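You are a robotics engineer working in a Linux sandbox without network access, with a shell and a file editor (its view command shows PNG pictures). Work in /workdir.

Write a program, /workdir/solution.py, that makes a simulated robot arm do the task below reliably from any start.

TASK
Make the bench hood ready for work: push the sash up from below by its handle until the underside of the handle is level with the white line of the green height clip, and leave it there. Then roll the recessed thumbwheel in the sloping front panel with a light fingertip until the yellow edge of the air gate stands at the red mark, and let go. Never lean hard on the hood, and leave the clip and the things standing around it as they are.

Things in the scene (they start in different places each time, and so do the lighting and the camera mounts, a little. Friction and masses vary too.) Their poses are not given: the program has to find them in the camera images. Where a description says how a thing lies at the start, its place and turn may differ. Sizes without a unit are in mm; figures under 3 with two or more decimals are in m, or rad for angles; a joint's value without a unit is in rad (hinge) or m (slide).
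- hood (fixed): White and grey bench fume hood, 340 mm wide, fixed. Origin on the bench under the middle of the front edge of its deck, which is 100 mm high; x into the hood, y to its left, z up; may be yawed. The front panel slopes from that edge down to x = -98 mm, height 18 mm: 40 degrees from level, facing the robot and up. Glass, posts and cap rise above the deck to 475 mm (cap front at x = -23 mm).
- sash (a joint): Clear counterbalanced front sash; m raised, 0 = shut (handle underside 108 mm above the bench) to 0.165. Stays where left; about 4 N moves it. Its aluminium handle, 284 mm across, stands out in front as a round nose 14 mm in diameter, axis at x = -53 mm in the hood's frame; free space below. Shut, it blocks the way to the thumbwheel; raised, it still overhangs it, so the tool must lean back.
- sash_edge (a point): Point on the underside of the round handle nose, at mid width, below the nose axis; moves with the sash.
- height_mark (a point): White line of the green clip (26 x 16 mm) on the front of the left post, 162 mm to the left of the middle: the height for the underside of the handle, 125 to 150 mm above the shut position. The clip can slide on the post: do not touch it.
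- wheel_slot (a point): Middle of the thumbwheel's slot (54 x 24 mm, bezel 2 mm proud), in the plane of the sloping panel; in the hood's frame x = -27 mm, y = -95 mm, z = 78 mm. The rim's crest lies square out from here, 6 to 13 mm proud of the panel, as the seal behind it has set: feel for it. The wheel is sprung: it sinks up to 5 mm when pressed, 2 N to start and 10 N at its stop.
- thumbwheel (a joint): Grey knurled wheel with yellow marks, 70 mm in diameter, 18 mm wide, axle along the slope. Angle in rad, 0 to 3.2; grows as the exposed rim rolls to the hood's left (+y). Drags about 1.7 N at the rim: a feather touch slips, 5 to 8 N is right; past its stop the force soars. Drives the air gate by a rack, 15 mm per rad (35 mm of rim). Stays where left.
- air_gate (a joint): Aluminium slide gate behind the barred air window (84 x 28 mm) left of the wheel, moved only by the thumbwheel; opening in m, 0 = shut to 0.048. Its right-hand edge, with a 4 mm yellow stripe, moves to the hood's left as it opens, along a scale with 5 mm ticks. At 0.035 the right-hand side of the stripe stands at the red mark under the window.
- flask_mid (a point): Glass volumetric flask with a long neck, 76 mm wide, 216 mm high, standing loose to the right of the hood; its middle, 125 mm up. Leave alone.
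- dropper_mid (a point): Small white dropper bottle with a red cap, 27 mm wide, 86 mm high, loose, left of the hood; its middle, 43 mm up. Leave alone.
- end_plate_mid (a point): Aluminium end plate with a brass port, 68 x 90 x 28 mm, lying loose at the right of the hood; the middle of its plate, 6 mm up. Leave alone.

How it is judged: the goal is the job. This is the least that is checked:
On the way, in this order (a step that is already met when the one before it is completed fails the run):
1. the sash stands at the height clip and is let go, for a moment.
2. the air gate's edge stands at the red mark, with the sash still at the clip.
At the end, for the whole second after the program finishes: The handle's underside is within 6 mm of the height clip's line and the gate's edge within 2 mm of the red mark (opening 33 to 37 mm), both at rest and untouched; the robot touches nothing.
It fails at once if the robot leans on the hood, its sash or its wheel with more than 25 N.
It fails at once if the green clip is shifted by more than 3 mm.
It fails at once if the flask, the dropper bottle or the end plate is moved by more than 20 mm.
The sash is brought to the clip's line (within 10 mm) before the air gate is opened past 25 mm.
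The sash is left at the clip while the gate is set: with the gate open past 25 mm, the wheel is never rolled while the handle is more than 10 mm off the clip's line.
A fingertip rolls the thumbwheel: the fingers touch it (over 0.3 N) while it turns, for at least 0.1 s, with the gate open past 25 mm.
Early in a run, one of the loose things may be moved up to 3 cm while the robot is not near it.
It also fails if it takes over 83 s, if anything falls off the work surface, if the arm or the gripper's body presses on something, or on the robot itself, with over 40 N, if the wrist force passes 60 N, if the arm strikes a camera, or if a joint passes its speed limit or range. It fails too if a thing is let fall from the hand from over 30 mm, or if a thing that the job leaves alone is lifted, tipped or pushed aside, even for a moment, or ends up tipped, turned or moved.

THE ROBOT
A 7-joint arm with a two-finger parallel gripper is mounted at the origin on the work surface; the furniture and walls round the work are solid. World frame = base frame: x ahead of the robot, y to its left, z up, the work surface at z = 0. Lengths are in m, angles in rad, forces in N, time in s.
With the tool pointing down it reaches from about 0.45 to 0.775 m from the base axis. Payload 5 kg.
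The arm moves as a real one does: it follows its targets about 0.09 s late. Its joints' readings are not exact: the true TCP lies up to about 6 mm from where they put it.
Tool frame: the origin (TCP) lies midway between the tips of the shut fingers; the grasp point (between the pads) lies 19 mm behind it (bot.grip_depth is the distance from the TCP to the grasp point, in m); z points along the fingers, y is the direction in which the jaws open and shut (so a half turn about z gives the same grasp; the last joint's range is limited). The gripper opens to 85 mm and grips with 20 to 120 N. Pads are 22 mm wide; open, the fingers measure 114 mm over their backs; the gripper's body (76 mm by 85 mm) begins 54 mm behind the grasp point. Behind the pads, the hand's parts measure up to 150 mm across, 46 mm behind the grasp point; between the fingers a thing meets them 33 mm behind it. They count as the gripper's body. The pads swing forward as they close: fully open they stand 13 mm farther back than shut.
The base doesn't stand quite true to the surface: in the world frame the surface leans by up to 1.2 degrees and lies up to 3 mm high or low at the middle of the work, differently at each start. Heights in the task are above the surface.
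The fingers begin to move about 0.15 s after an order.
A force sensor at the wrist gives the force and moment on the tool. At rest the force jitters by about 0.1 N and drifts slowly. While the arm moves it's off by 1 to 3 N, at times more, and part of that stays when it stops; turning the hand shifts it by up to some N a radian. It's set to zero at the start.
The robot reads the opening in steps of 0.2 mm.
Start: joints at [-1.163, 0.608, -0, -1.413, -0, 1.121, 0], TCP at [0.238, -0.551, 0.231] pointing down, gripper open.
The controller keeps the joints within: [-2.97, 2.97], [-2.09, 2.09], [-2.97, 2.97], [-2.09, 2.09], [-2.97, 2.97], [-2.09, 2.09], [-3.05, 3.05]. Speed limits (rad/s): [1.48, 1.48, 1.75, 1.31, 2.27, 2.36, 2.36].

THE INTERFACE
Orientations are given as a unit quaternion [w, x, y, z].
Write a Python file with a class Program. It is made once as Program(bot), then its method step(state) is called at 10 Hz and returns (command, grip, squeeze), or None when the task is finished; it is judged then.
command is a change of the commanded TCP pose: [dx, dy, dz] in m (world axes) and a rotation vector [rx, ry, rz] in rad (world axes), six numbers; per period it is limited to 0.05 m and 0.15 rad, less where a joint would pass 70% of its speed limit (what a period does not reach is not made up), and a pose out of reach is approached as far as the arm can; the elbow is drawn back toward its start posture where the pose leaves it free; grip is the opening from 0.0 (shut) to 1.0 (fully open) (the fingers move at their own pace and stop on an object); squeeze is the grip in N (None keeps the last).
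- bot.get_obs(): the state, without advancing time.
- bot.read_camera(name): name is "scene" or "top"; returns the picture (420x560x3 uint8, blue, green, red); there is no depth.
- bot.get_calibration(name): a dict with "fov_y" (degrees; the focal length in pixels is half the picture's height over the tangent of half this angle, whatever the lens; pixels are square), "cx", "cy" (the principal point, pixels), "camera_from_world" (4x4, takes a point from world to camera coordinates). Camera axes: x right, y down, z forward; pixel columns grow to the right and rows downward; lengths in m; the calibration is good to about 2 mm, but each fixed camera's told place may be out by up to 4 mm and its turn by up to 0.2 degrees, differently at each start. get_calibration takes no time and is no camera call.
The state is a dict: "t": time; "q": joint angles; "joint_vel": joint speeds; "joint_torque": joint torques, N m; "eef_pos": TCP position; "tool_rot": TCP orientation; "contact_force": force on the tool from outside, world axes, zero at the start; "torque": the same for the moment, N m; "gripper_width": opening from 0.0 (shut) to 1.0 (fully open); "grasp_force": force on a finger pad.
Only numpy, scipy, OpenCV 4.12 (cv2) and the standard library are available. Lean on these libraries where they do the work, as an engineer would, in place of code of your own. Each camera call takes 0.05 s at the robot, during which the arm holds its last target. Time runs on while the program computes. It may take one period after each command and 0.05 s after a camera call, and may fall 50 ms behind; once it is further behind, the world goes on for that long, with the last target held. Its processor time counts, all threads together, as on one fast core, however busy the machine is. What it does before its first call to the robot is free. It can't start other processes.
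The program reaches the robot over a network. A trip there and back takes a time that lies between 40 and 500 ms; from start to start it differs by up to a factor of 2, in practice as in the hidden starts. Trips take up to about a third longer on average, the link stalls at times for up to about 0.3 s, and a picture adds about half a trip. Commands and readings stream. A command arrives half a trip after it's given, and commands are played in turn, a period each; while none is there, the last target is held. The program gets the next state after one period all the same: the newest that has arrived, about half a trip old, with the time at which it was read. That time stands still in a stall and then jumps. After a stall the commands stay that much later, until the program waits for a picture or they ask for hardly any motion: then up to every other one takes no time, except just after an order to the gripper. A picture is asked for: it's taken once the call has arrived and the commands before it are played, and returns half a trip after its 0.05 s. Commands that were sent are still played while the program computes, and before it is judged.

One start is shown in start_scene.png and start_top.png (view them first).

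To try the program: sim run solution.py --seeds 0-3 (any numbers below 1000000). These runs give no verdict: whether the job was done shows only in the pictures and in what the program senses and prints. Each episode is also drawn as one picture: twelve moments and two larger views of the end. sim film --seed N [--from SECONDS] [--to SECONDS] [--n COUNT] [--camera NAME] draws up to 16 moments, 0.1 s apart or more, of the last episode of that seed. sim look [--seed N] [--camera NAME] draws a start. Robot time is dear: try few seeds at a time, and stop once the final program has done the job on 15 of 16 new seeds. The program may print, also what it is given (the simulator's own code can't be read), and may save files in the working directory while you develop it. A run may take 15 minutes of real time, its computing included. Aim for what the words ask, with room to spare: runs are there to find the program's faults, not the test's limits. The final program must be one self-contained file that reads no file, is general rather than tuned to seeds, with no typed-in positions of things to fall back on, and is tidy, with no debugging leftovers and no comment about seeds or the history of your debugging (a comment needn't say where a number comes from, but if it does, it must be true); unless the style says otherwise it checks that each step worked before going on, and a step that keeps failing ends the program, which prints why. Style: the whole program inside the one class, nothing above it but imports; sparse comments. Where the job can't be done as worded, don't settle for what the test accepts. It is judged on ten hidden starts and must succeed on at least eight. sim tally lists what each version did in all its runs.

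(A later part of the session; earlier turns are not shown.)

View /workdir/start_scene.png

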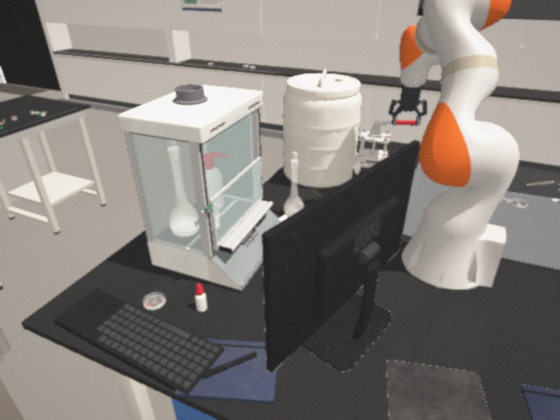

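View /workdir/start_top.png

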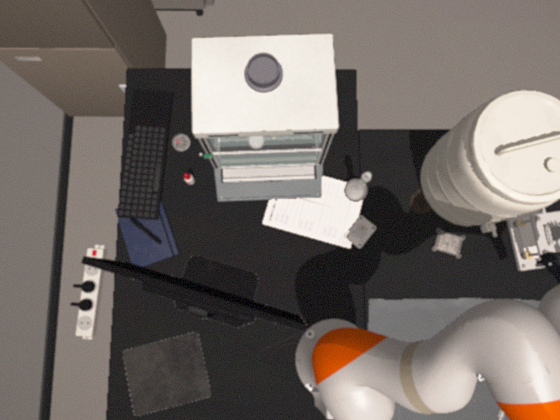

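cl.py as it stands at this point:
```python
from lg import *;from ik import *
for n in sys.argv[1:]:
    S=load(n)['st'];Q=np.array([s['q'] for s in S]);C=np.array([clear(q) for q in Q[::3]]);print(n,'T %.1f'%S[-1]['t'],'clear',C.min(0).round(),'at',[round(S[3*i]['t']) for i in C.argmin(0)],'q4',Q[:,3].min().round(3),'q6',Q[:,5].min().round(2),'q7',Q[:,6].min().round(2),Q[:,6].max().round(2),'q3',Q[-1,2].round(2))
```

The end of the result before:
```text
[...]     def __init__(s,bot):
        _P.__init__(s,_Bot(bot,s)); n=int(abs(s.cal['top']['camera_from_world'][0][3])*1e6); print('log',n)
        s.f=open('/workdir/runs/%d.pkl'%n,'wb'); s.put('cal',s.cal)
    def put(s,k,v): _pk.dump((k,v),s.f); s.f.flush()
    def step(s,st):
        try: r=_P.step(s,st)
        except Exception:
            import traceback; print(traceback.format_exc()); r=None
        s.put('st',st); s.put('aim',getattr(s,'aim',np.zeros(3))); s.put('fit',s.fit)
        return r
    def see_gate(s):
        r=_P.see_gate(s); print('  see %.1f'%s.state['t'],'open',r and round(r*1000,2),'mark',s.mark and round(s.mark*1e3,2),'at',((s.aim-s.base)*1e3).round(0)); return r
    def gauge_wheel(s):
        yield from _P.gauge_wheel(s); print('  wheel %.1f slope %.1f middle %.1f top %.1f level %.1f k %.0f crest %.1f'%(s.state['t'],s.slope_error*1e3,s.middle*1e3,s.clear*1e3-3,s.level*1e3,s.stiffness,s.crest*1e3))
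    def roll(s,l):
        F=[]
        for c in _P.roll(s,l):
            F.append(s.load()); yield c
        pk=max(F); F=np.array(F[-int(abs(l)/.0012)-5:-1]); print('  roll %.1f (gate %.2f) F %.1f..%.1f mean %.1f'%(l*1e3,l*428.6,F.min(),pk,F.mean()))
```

```bash
cd /workdir; cat solution.py wrap.txt | sed 's/def see_gate(s):/def see_gate(s,top):/; s/_P.see_gate(s)/_P.see_gate(s,top)/' > dev.py; sim run dev.py --seeds 207-207; sim run dev.py --seeds 107-107; python3 cl.py 129880 178911; sed -n 315,340p solution.py
```

```text
seed 207: ran (55.84 s, 0.11 s of it while the program computed)
  peaks (forces smoothed over 0.04 s; joint_speed as a share of its limit): {'wrist_N': 5.83, 'joint_speed': 0.59}
  printed:
    log 129880
    Hood x, y, yaw [0.512 0.136 0.024]; clip at 250.7 mm
    Handle at 250.7 mm
      wheel 29.9 slope 5.4 middle 1.4 top 7.6 level 6.6 k 7285 crest -6.0
      see 30.3 open 1.77 mark -8.06 at [-23.  12.   8.]
      roll 12.9 (gate 5.54) F 2.9..4.8 mean 3.8
      see 34.2 open 7.12 mark -8.06 at [-11.   2.   8.]
      roll 13.0 (gate 5.56) F 2.1..4.6 mean 3.3
      see 37.9 open 12.33 mark -8.06 at [-11.   2.   8.]
      roll 13.1 (gate 5.61) F 2.0..5.0 mean 3.5
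      see 41.7 open 17.25 mark -8.06 at [-11.   2.   8.]
      roll 13.4 (gate 5.72) F 2.8..5.0 mean 3.7
      see 45.5 open 23.04 mark -8.06 at [-11.   2.   8.]
      roll 13.6 (gate 5.81) F 2.7..4.8 mean 3.7
      see 49.3 open 28.33 mark -8.06 at [-11.   2.   8.]
      roll 14.3 (gate 6.12) F 2.1..4.9 mean 3.4
      see 53.1 open 33.9 mark -8.06 at [-11.   3.   8.]
    Gate at 34.6 mm
    Done
seed 207 drawn, picture: /workdir/pics/film_53_207.png
1 run
seed 107: ran (55.43 s, 0.23 s of it while the program computed)
  peaks (forces smoothed over 0.04 s; joint_speed as a share of its limit): {'wrist_N': 5.66, 'joint_speed': 0.54}
  printed:
    log 178911
    Hood x, y, yaw [0.539 0.107 0.07 ]; clip at 241.5 mm
    Handle at 241.4 mm
      wheel 29.6 slope 2.0 middle 0.6 top 13.0 level 9.5 k 1323 crest -6.0
      see 30.0 open 1.86 mark -8.37 at [-22.  12.  12.]
      roll 12.9 (gate 5.52) F 4.4..5.7 mean 5.0
      see 34.0 open 6.97 mark -8.37 at [-10.   1.  12.]
      roll 13.0 (gate 5.57) F 3.8..5.2 mean 4.5
      see 37.7 open 12.1 mark -8.37 at [-10.   1.  12.]
      roll 13.1 (gate 5.63) F 4.4..5.3 mean 4.8
      see 41.4 open 17.35 mark -8.37 at [-10.   1.  12.]
      roll 13.4 (gate 5.73) F 4.2..5.3 mean 4.8
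      see 45.3 open 22.89 mark -8.37 at [-10.   1.  12.]
      roll 13.6 (gate 5.85) F 3.8..5.2 mean 4.6
      see 49.1 open 28.42 mark -8.37 at [-10.   1.  12.]
      roll 14.2 (gate 6.11) F 4.2..5.3 mean 4.6
      see 52.9 open 34.35 mark -8.37 at [-10.   2.  12.]
    Gate at 34.8 mm
    Done
seed 107 drawn, picture: /workdir/pics/film_54_107.png
1 run
129880 T 54.4 clear [ 89.  96. 125.] at [30, 54, 18] q4 -2.072 q6 0.56 q7 -0.05 1.8 q3 -0.52
178911 T 54.0 clear [ 81. 103. 144.] at [29, 54, 18] q4 -2.073 q6 0.46 q7 -0.02 1.79 q3 -0.6
            if self.state["t"] > time:
                still = still + 1 if np.linalg.norm(self.tcp() - point) < 0.00012 else 0
                if still >= (1 if np.linalg.norm(self.tcp() - self.aim) < 0.0003 else 5):
                    return

    def arrive(self):
        """In free space: makes up what the arm did not reach, then zeroes the force."""
        goal, turn = self.aim, self.aim_turn
        for _ in range(4):
            yield from self.settle()
            short, askew = np.linalg.norm(self.tcp() - goal), (turn * self.tool().inv()).magnitude()
            if short > 0.0003 or askew > 0.01:
                self.aim, self.aim_turn = self.tcp(), self.tool()
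            if short < 0.001 and askew < 0.01:
                self.bias = self.bias + self.force()
                return
            yield from self.move(goal, turn, speed=0.05)
        raise self.Failed("the arm cannot reach its pose at the hood")

    def wrists(self, points, turn):
        return np.asarray(points) - turn.apply([0, 0, self.WRIST_TO_TCP])

    def within_reach(self, wrists):
        return np.linalg.norm(wrists - self.to_hood(self.SHOULDER), axis=-1) > self.WRIST_REACH_MIN

    def stance(self, pitch, points, options):
```

View /workdir/pics/film_53_207.png

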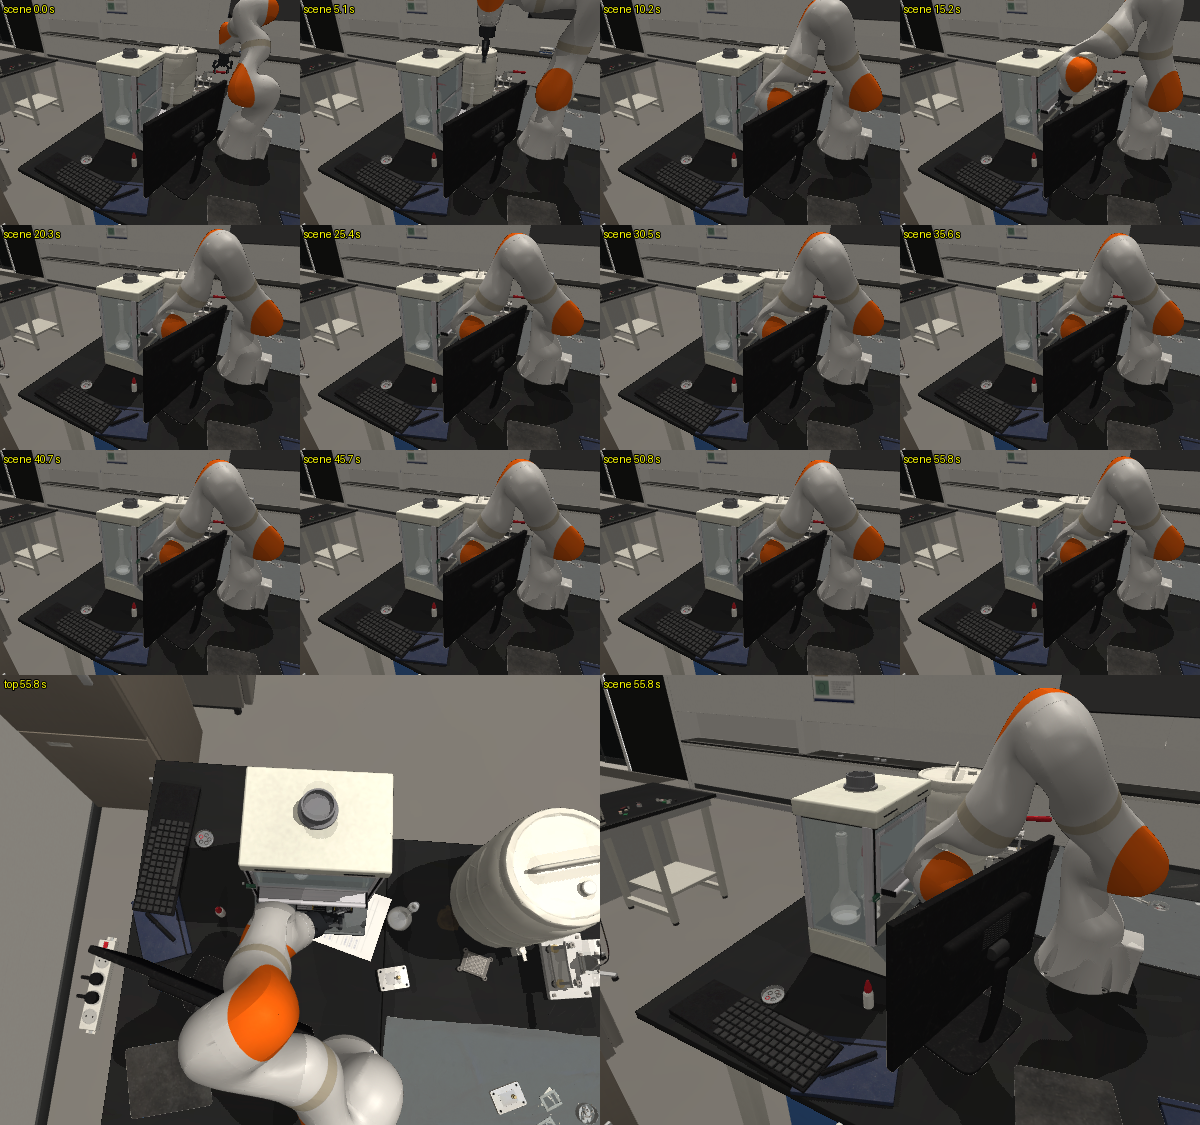

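```bash
cd /workdir; md5sum solution.py; sim run solution.py --seeds 300-307 | grep -v -e drawn -e printed
```

```text
9e066ac124e7007bdd654a9503ce4e96  solution.py
seed 300: ran (52.8 s, 0.23 s of it while the program computed)
  peaks (forces smoothed over 0.04 s; joint_speed as a share of its limit): {'wrist_N': 11.39, 'joint_speed': 0.42}
    Hood x, y, yaw [ 0.643  0.113 -0.078]; clip at 236.0 mm
    Handle at 236.2 mm
    Gate at 35.0 mm
    Done
seed 301: ran (56.2 s, 0.23 s of it while the program computed)
  peaks (forces smoothed over 0.04 s; joint_speed as a share of its limit): {'wrist_N': 9.05, 'joint_speed': 0.37}
    Hood x, y, yaw [0.679 0.11  0.126]; clip at 243.1 mm
    Handle at 243.1 mm
    Gate at 34.9 mm
    Done
seed 302: ran (48.44 s, 0.35 s of it while the program computed)
  peaks (forces smoothed over 0.04 s; joint_speed as a share of its limit): {'wrist_N': 7.16, 'joint_speed': 0.53}
    Hood x, y, yaw [0.543 0.145 0.017]; clip at 249.3 mm
    Handle at 249.6 mm
    Gate at 35.0 mm
    Done
seed 303: ran (45.75 s, 0.23 s of it while the program computed)
  peaks (forces smoothed over 0.04 s; joint_speed as a share of its limit): {'wrist_N': 6.22, 'joint_speed': 0.49}
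    Hood x, y, yaw [ 0.646  0.1   -0.069]; clip at 240.0 mm
    Handle at 240.3 mm
    Gate at 34.7 mm
    Done
seed 304: ran (51.17 s, 0.13 s of it while the program computed)
  peaks (forces smoothed over 0.04 s; joint_speed as a share of its limit): {'wrist_N': 8.65, 'joint_speed': 0.44}
    Hood x, y, yaw [0.628 0.194 0.038]; clip at 249.1 mm
    Handle at 249.2 mm
    Gate at 34.9 mm
    Done
seed 305: ran (55.58 s, 0.11 s of it while the program computed)
  peaks (forces smoothed over 0.04 s; joint_speed as a share of its limit): {'wrist_N': 9.16, 'joint_speed': 0.45}
    Hood x, y, yaw [0.633 0.132 0.012]; clip at 249.7 mm
    Handle at 249.8 mm
    Gate at 34.8 mm
    Done
seed 306: ran (60.28 s, 0.13 s of it while the program computed)
  peaks (forces smoothed over 0.04 s; joint_speed as a share of its limit): {'wrist_N': 5.75, 'joint_speed': 0.58}
    Hood x, y, yaw [0.529 0.14  0.106]; clip at 242.9 mm
    Handle at 242.8 mm
    Gate at 34.7 mm
    Done
seed 307: ran (50.52 s, 0.31 s of it while the program computed)
  peaks (forces smoothed over 0.04 s; joint_speed as a share of its limit): {'wrist_N': 5.56, 'joint_speed': 0.46}
    Hood x, y, yaw [0.539 0.219 0.121]; clip at 250.0 mm
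    Handle at 250.0 mm
    Gate at 34.9 mm
    Done
8 run
```

```bash
cd /workdir; sim run solution.py --seeds 308-315 | grep -v -e printed; sim tally | tail -25
```

```text
seed 308: ran (47.24 s, 0.1 s of it while the program computed)
  peaks (forces smoothed over 0.04 s; joint_speed as a share of its limit): {'wrist_N': 8.22, 'joint_speed': 0.39}
    Hood x, y, yaw [ 0.684  0.11  -0.002]; clip at 253.5 mm
    Handle at 253.2 mm
    Gate at 34.8 mm
    Done
seed 309: ran (49.11 s, 0.23 s of it while the program computed)
  peaks (forces smoothed over 0.04 s; joint_speed as a share of its limit): {'wrist_N': 8.43, 'joint_speed': 0.53}
    Hood x, y, yaw [0.62  0.106 0.031]; clip at 239.0 mm
    Handle at 239.2 mm
    Gate at 34.9 mm
    Done
seed 310: ran (57.02 s, 0.08 s of it while the program computed)
  peaks (forces smoothed over 0.04 s; joint_speed as a share of its limit): {'wrist_N': 6.35, 'joint_speed': 0.49}
    Hood x, y, yaw [0.661 0.107 0.053]; clip at 235.0 mm
    Handle at 235.1 mm
    Gate at 34.9 mm
    Done
seed 311: ran (50.17 s, 0.17 s of it while the program computed)
  peaks (forces smoothed over 0.04 s; joint_speed as a share of its limit): {'wrist_N': 6.41, 'joint_speed': 0.39}
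    Hood x, y, yaw [0.626 0.243 0.059]; clip at 254.4 mm
    Handle at 254.9 mm
    Gate at 34.9 mm
    Done
seed 312: ran (43.16 s, 0.12 s of it while the program computed)
  peaks (forces smoothed over 0.04 s; joint_speed as a share of its limit): {'wrist_N': 7.64, 'joint_speed': 0.37}
    Hood x, y, yaw [ 0.598  0.195 -0.144]; clip at 243.8 mm
    Handle at 243.8 mm
    Gate at 34.6 mm
    Done
seed 313: ran (49.56 s, 0.12 s of it while the program computed)
  peaks (forces smoothed over 0.04 s; joint_speed as a share of its limit): {'wrist_N': 7.89, 'joint_speed': 0.56}
    Hood x, y, yaw [ 0.525  0.168 -0.03 ]; clip at 247.3 mm
    Handle at 247.7 mm
    Gate at 34.8 mm
    Done
seed 314: ran (47.49 s, 0.12 s of it while the program computed)
  peaks (forces smoothed over 0.04 s; joint_speed as a share of its limit): {'wrist_N': 12.91, 'joint_speed': 0.41}
    Hood x, y, yaw [0.618 0.2   0.018]; clip at 255.8 mm
    Handle at 255.9 mm
    Gate at 34.7 mm
    Done
seed 315: ran (56.7 s, 0.12 s of it while the program computed)
  peaks (forces smoothed over 0.04 s; joint_speed as a share of its limit): {'wrist_N': 9.14, 'joint_speed': 0.39}
    Hood x, y, yaw [0.651 0.185 0.068]; clip at 256.7 mm
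    Handle at 256.8 mm
    Gate at 34.9 mm
    Done
seed 308 drawn, picture: /workdir/pics/film_70_308.png
seed 309 drawn, picture: /workdir/pics/film_70_309.png
seed 310 drawn, picture: /workdir/pics/film_70_310.png
seed 311 drawn, picture: /workdir/pics/film_70_311.png
seed 312 drawn, picture: /workdir/pics/film_70_312.png
seed 313 drawn, picture: /workdir/pics/film_70_313.png
seed 314 drawn, picture: /workdir/pics/film_70_314.png
seed 315 drawn, picture: /workdir/pics/film_70_315.png
8 run
versions 1-7: 20 runs
version 8, dev.py: 3 runs, on seeds 0,7-8; peak wrist force 21 N, highest fall 0 mm, largest shift of a thing to be left alone 0 mm
version 9, dev.py: 1 runs, on seeds 8; peak wrist force 21 N, highest fall 0 mm, largest shift of a thing to be left alone 0 mm
version 10, dev.py: 4 runs, on seeds 4,6,9,11; peak wrist force 10 N, highest fall 0 mm, largest shift of a thing to be left alone 0 mm
version 11, solution.py: 10 runs, on seeds 100-109; peak wrist force 10 N, highest fall 0 mm, largest shift of a thing to be left alone 0 mm
version 12, dev.py: 1 runs, on seeds 107; peak wrist force 6 N, highest fall 0 mm, largest shift of a thing to be left alone 0 mm
version 13, dev.py: 1 runs, on seeds 107; peak wrist force 6 N, highest fall 0 mm, largest shift of a thing to be left alone 0 mm
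version 14, solution.py: 8 runs, on seeds 200-207; peak wrist force 10 N, highest fall 0 mm, largest shift of a thing to be left alone 0 mm
version 15, probe2.py: 1 runs, on seeds 207; peak wrist force 0 N, highest fall 0 mm, largest shift of a thing to be left alone 0 mm
version 16, dev.py: 1 runs, on seeds 207; peak wrist force 3 N, highest fall 0 mm, largest shift of a thing to be left alone 0 mm
version 17, dev.py: 2 runs, on seeds 107,207; peak wrist force 0 N, highest fall 0 mm, largest shift of a thing to be left alone 0 mm
version 18, dev.py: 2 runs, on seeds 107,207; peak wrist force 6 N, highest fall 0 mm, largest shift of a thing to be left alone 0 mm
version 19, solution.py as it stands: 16 runs, on seeds 300-315; peak wrist force 13 N, highest fall 0 mm, largest shift of a thing to be left alone 0 mm
```

```bash
cd /workdir; python3 - <<'E'
import cv2,glob,numpy as np
rows=[]
for s in range(300,316):
    f=sorted(glob.glob(f'pics/film_*_{s}.png'))[-1]; im=cv2.imread(f)
    sc=im[675:,600:].astype(int); 
    g=sc[...,1]-np.maximum(sc[...,0],sc[...,2]); g[:120]=0; g[:,:120]=0; g[300:]=0
    y,x=np.unravel_index(cv2.GaussianBlur(g.astype(np.float32),(0,0),1.5).argmax(),g.shape)
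    c=im[675+y-22:675+y+22,600+x-18:600+x+42]
    c=cv2.resize(c,None,fx=5,fy=5,interpolation=cv2.INTER_CUBIC); cv2.putText(c,str(s),(3,15),0,.5,(0,255,255)); rows.append(c)
cv2.imwrite('ends.png',np.vstack([np.hstack(rows[i:i+4]) for i in range(0,16,4)]))
E
```

View /workdir/ends.png

View /workdir/pics/film_70_314.png

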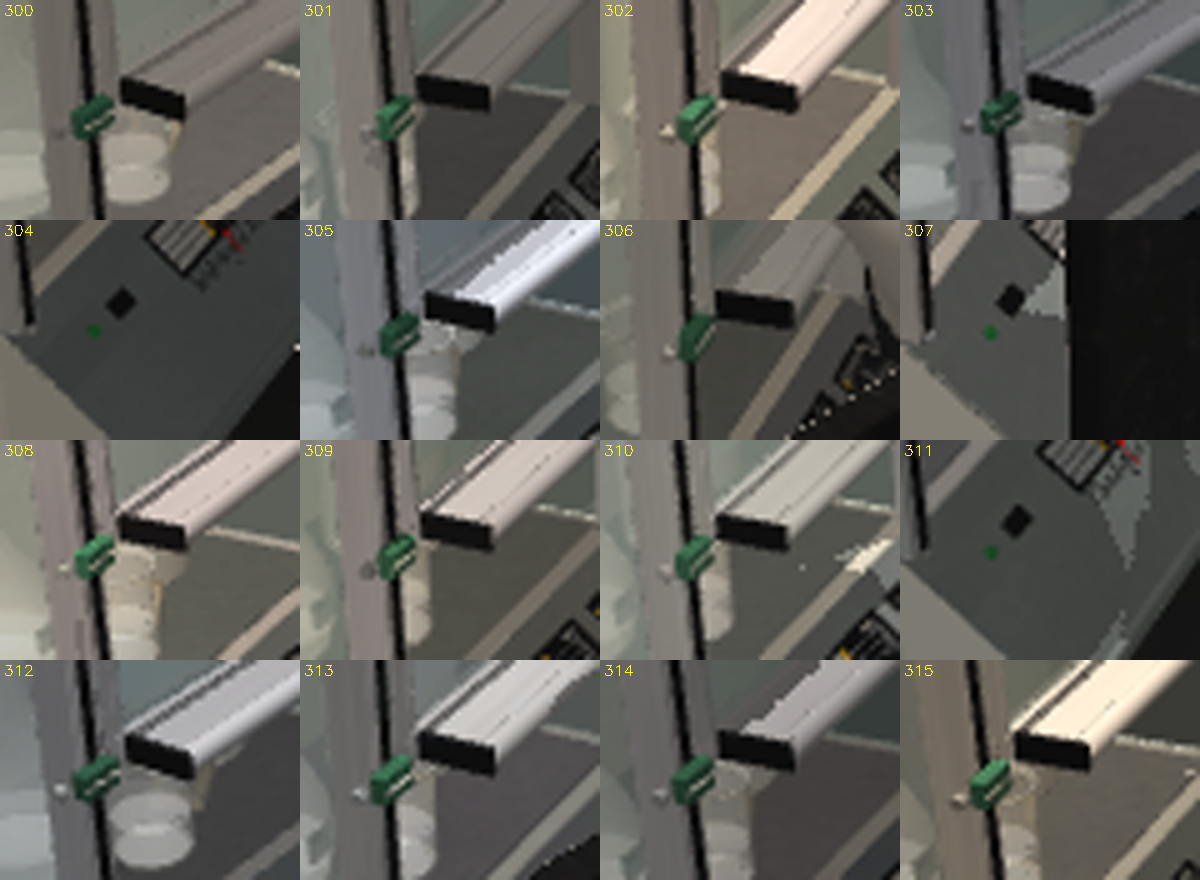

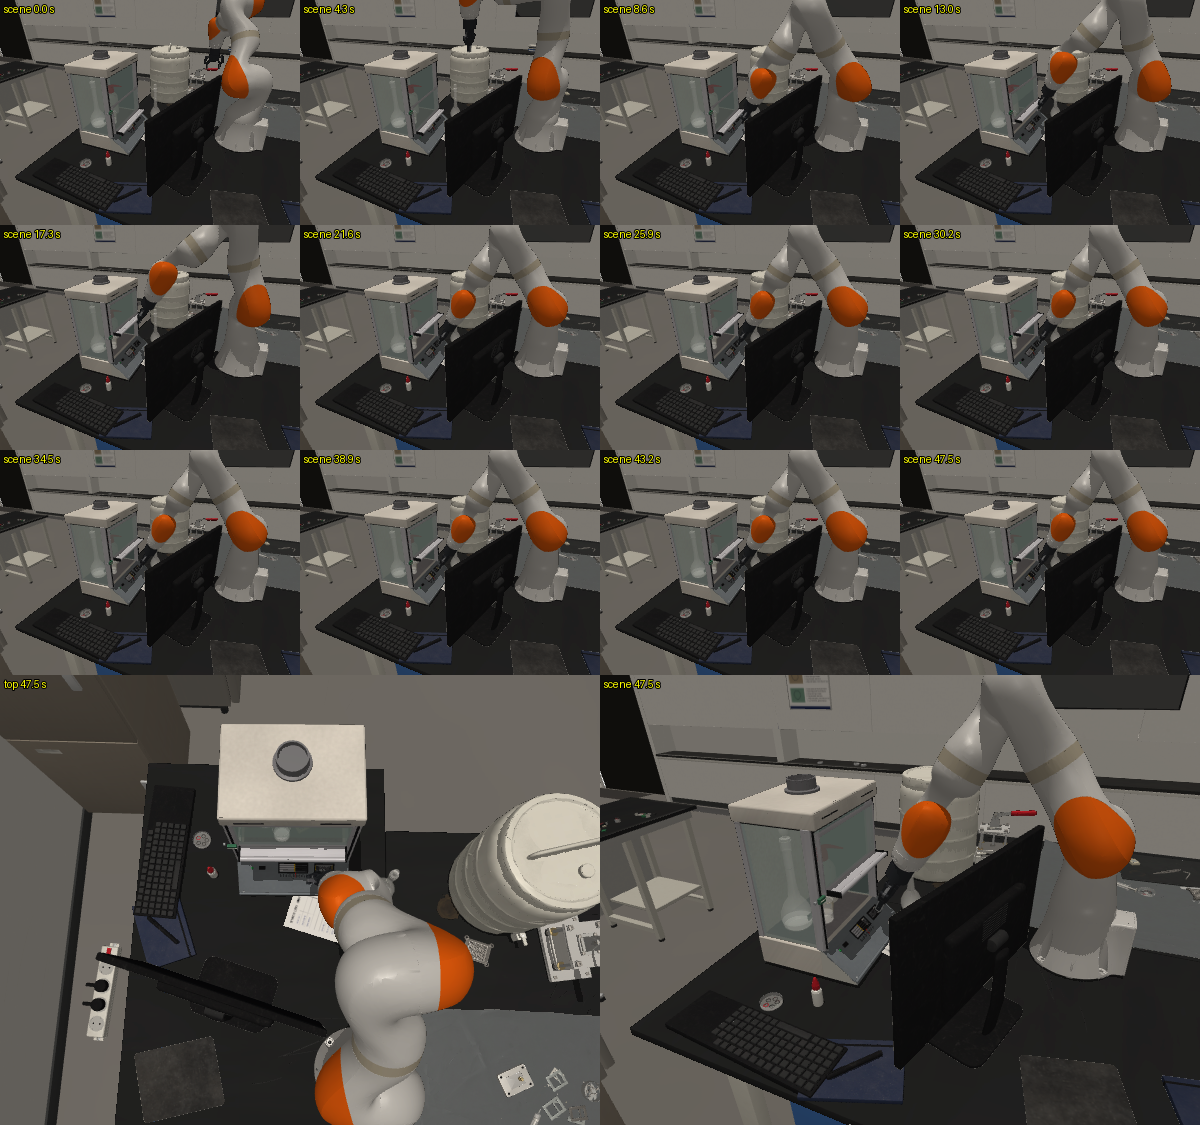

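```bash
cd /workdir; python3 - <<'E'
import cv2,glob,numpy as np
P={300:(.643,.113,-.078),301:(.679,.11,.126),302:(.543,.145,.017),303:(.646,.1,-.069),304:(.628,.194,.038),305:(.633,.132,.012),306:(.529,.14,.106),307:(.539,.219,.121),308:(.684,.11,0),309:(.62,.106,.031),310:(.661,.107,.053),311:(.626,.243,.059),312:(.598,.195,-.144),313:(.525,.168,-.03),314:(.618,.2,.018),315:(.651,.185,.068)}
import pickle
cal=pickle.load(open('runs/178911.pkl','rb'))[1]['top']; T=np.array(cal['camera_from_world']); f=210/np.tan(np.radians(cal['fov_y'])/2)
rows=[];ex=[]
for s,(x,y,a) in P.items():
    im=cv2.imread(sorted(glob.glob(f'pics/film_*_{s}.png'))[-1])
    p=T@[x-.035*np.cos(a),y-.035*np.sin(a)-.01,.07,1]; u,v=((p[:2]/p[2]*f+[cal['cx'],cal['cy']])*600/560).astype(int)
    c=cv2.resize(im[675+v-22:675+v+22,u-30:u+30],None,fx=5,fy=5,interpolation=cv2.INTER_CUBIC); c=cv2.convertScaleAbs(c,alpha=1.5); cv2.putText(c,str(s),(3,15),0,.5,(0,255,255)); rows.append(c)
    if s in(304,307,311):
        sc=im[675:,600:].astype(int); g=sc[...,1]-np.maximum(sc[...,0],sc[...,2]); g[:120]=0; g[:,:120]=0; g[255:]=0
        yy,xx=np.unravel_index(cv2.GaussianBlur(g.astype(np.float32),(0,0),3).argmax(),g.shape)
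        ex.append(cv2.resize(im[675+yy-22:675+yy+22,600+xx-18:600+xx+42],None,fx=5,fy=5,interpolation=cv2.INTER_CUBIC))
rows+=ex+[ex[0]*0]
cv2.imwrite('ends.png',np.vstack([np.hstack(rows[i:i+4]) for i in range(0,20,4)]))
E
md5sum solution.py; grep -n -i -e seed -e debug -e 'open(' -e pickle solution.py
```

View /workdir/ends.png

```text
9e066ac124e7007bdd654a9503ce4e96  solution.py
```

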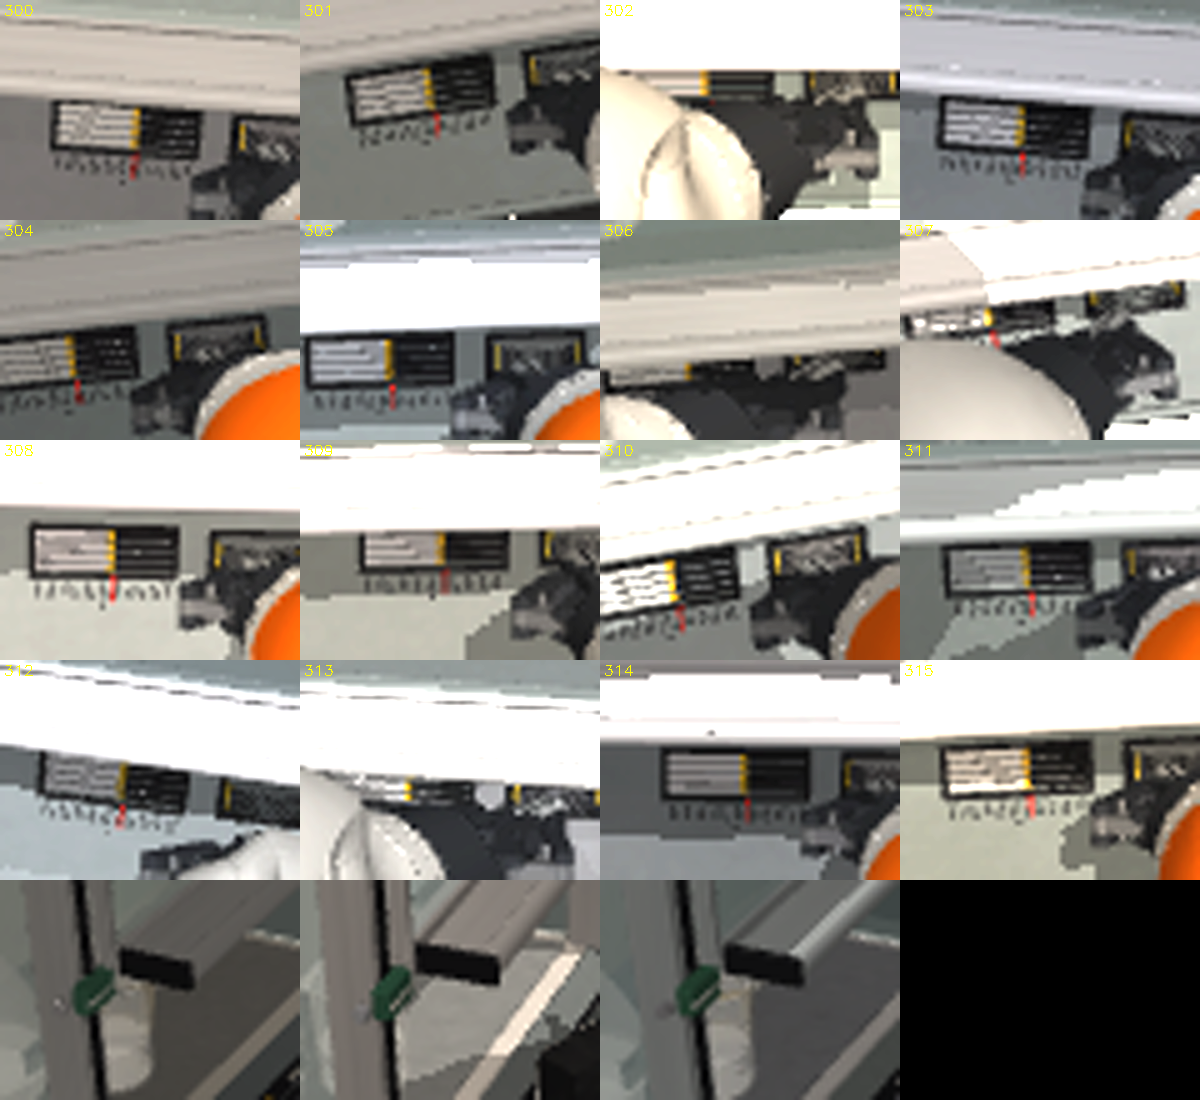

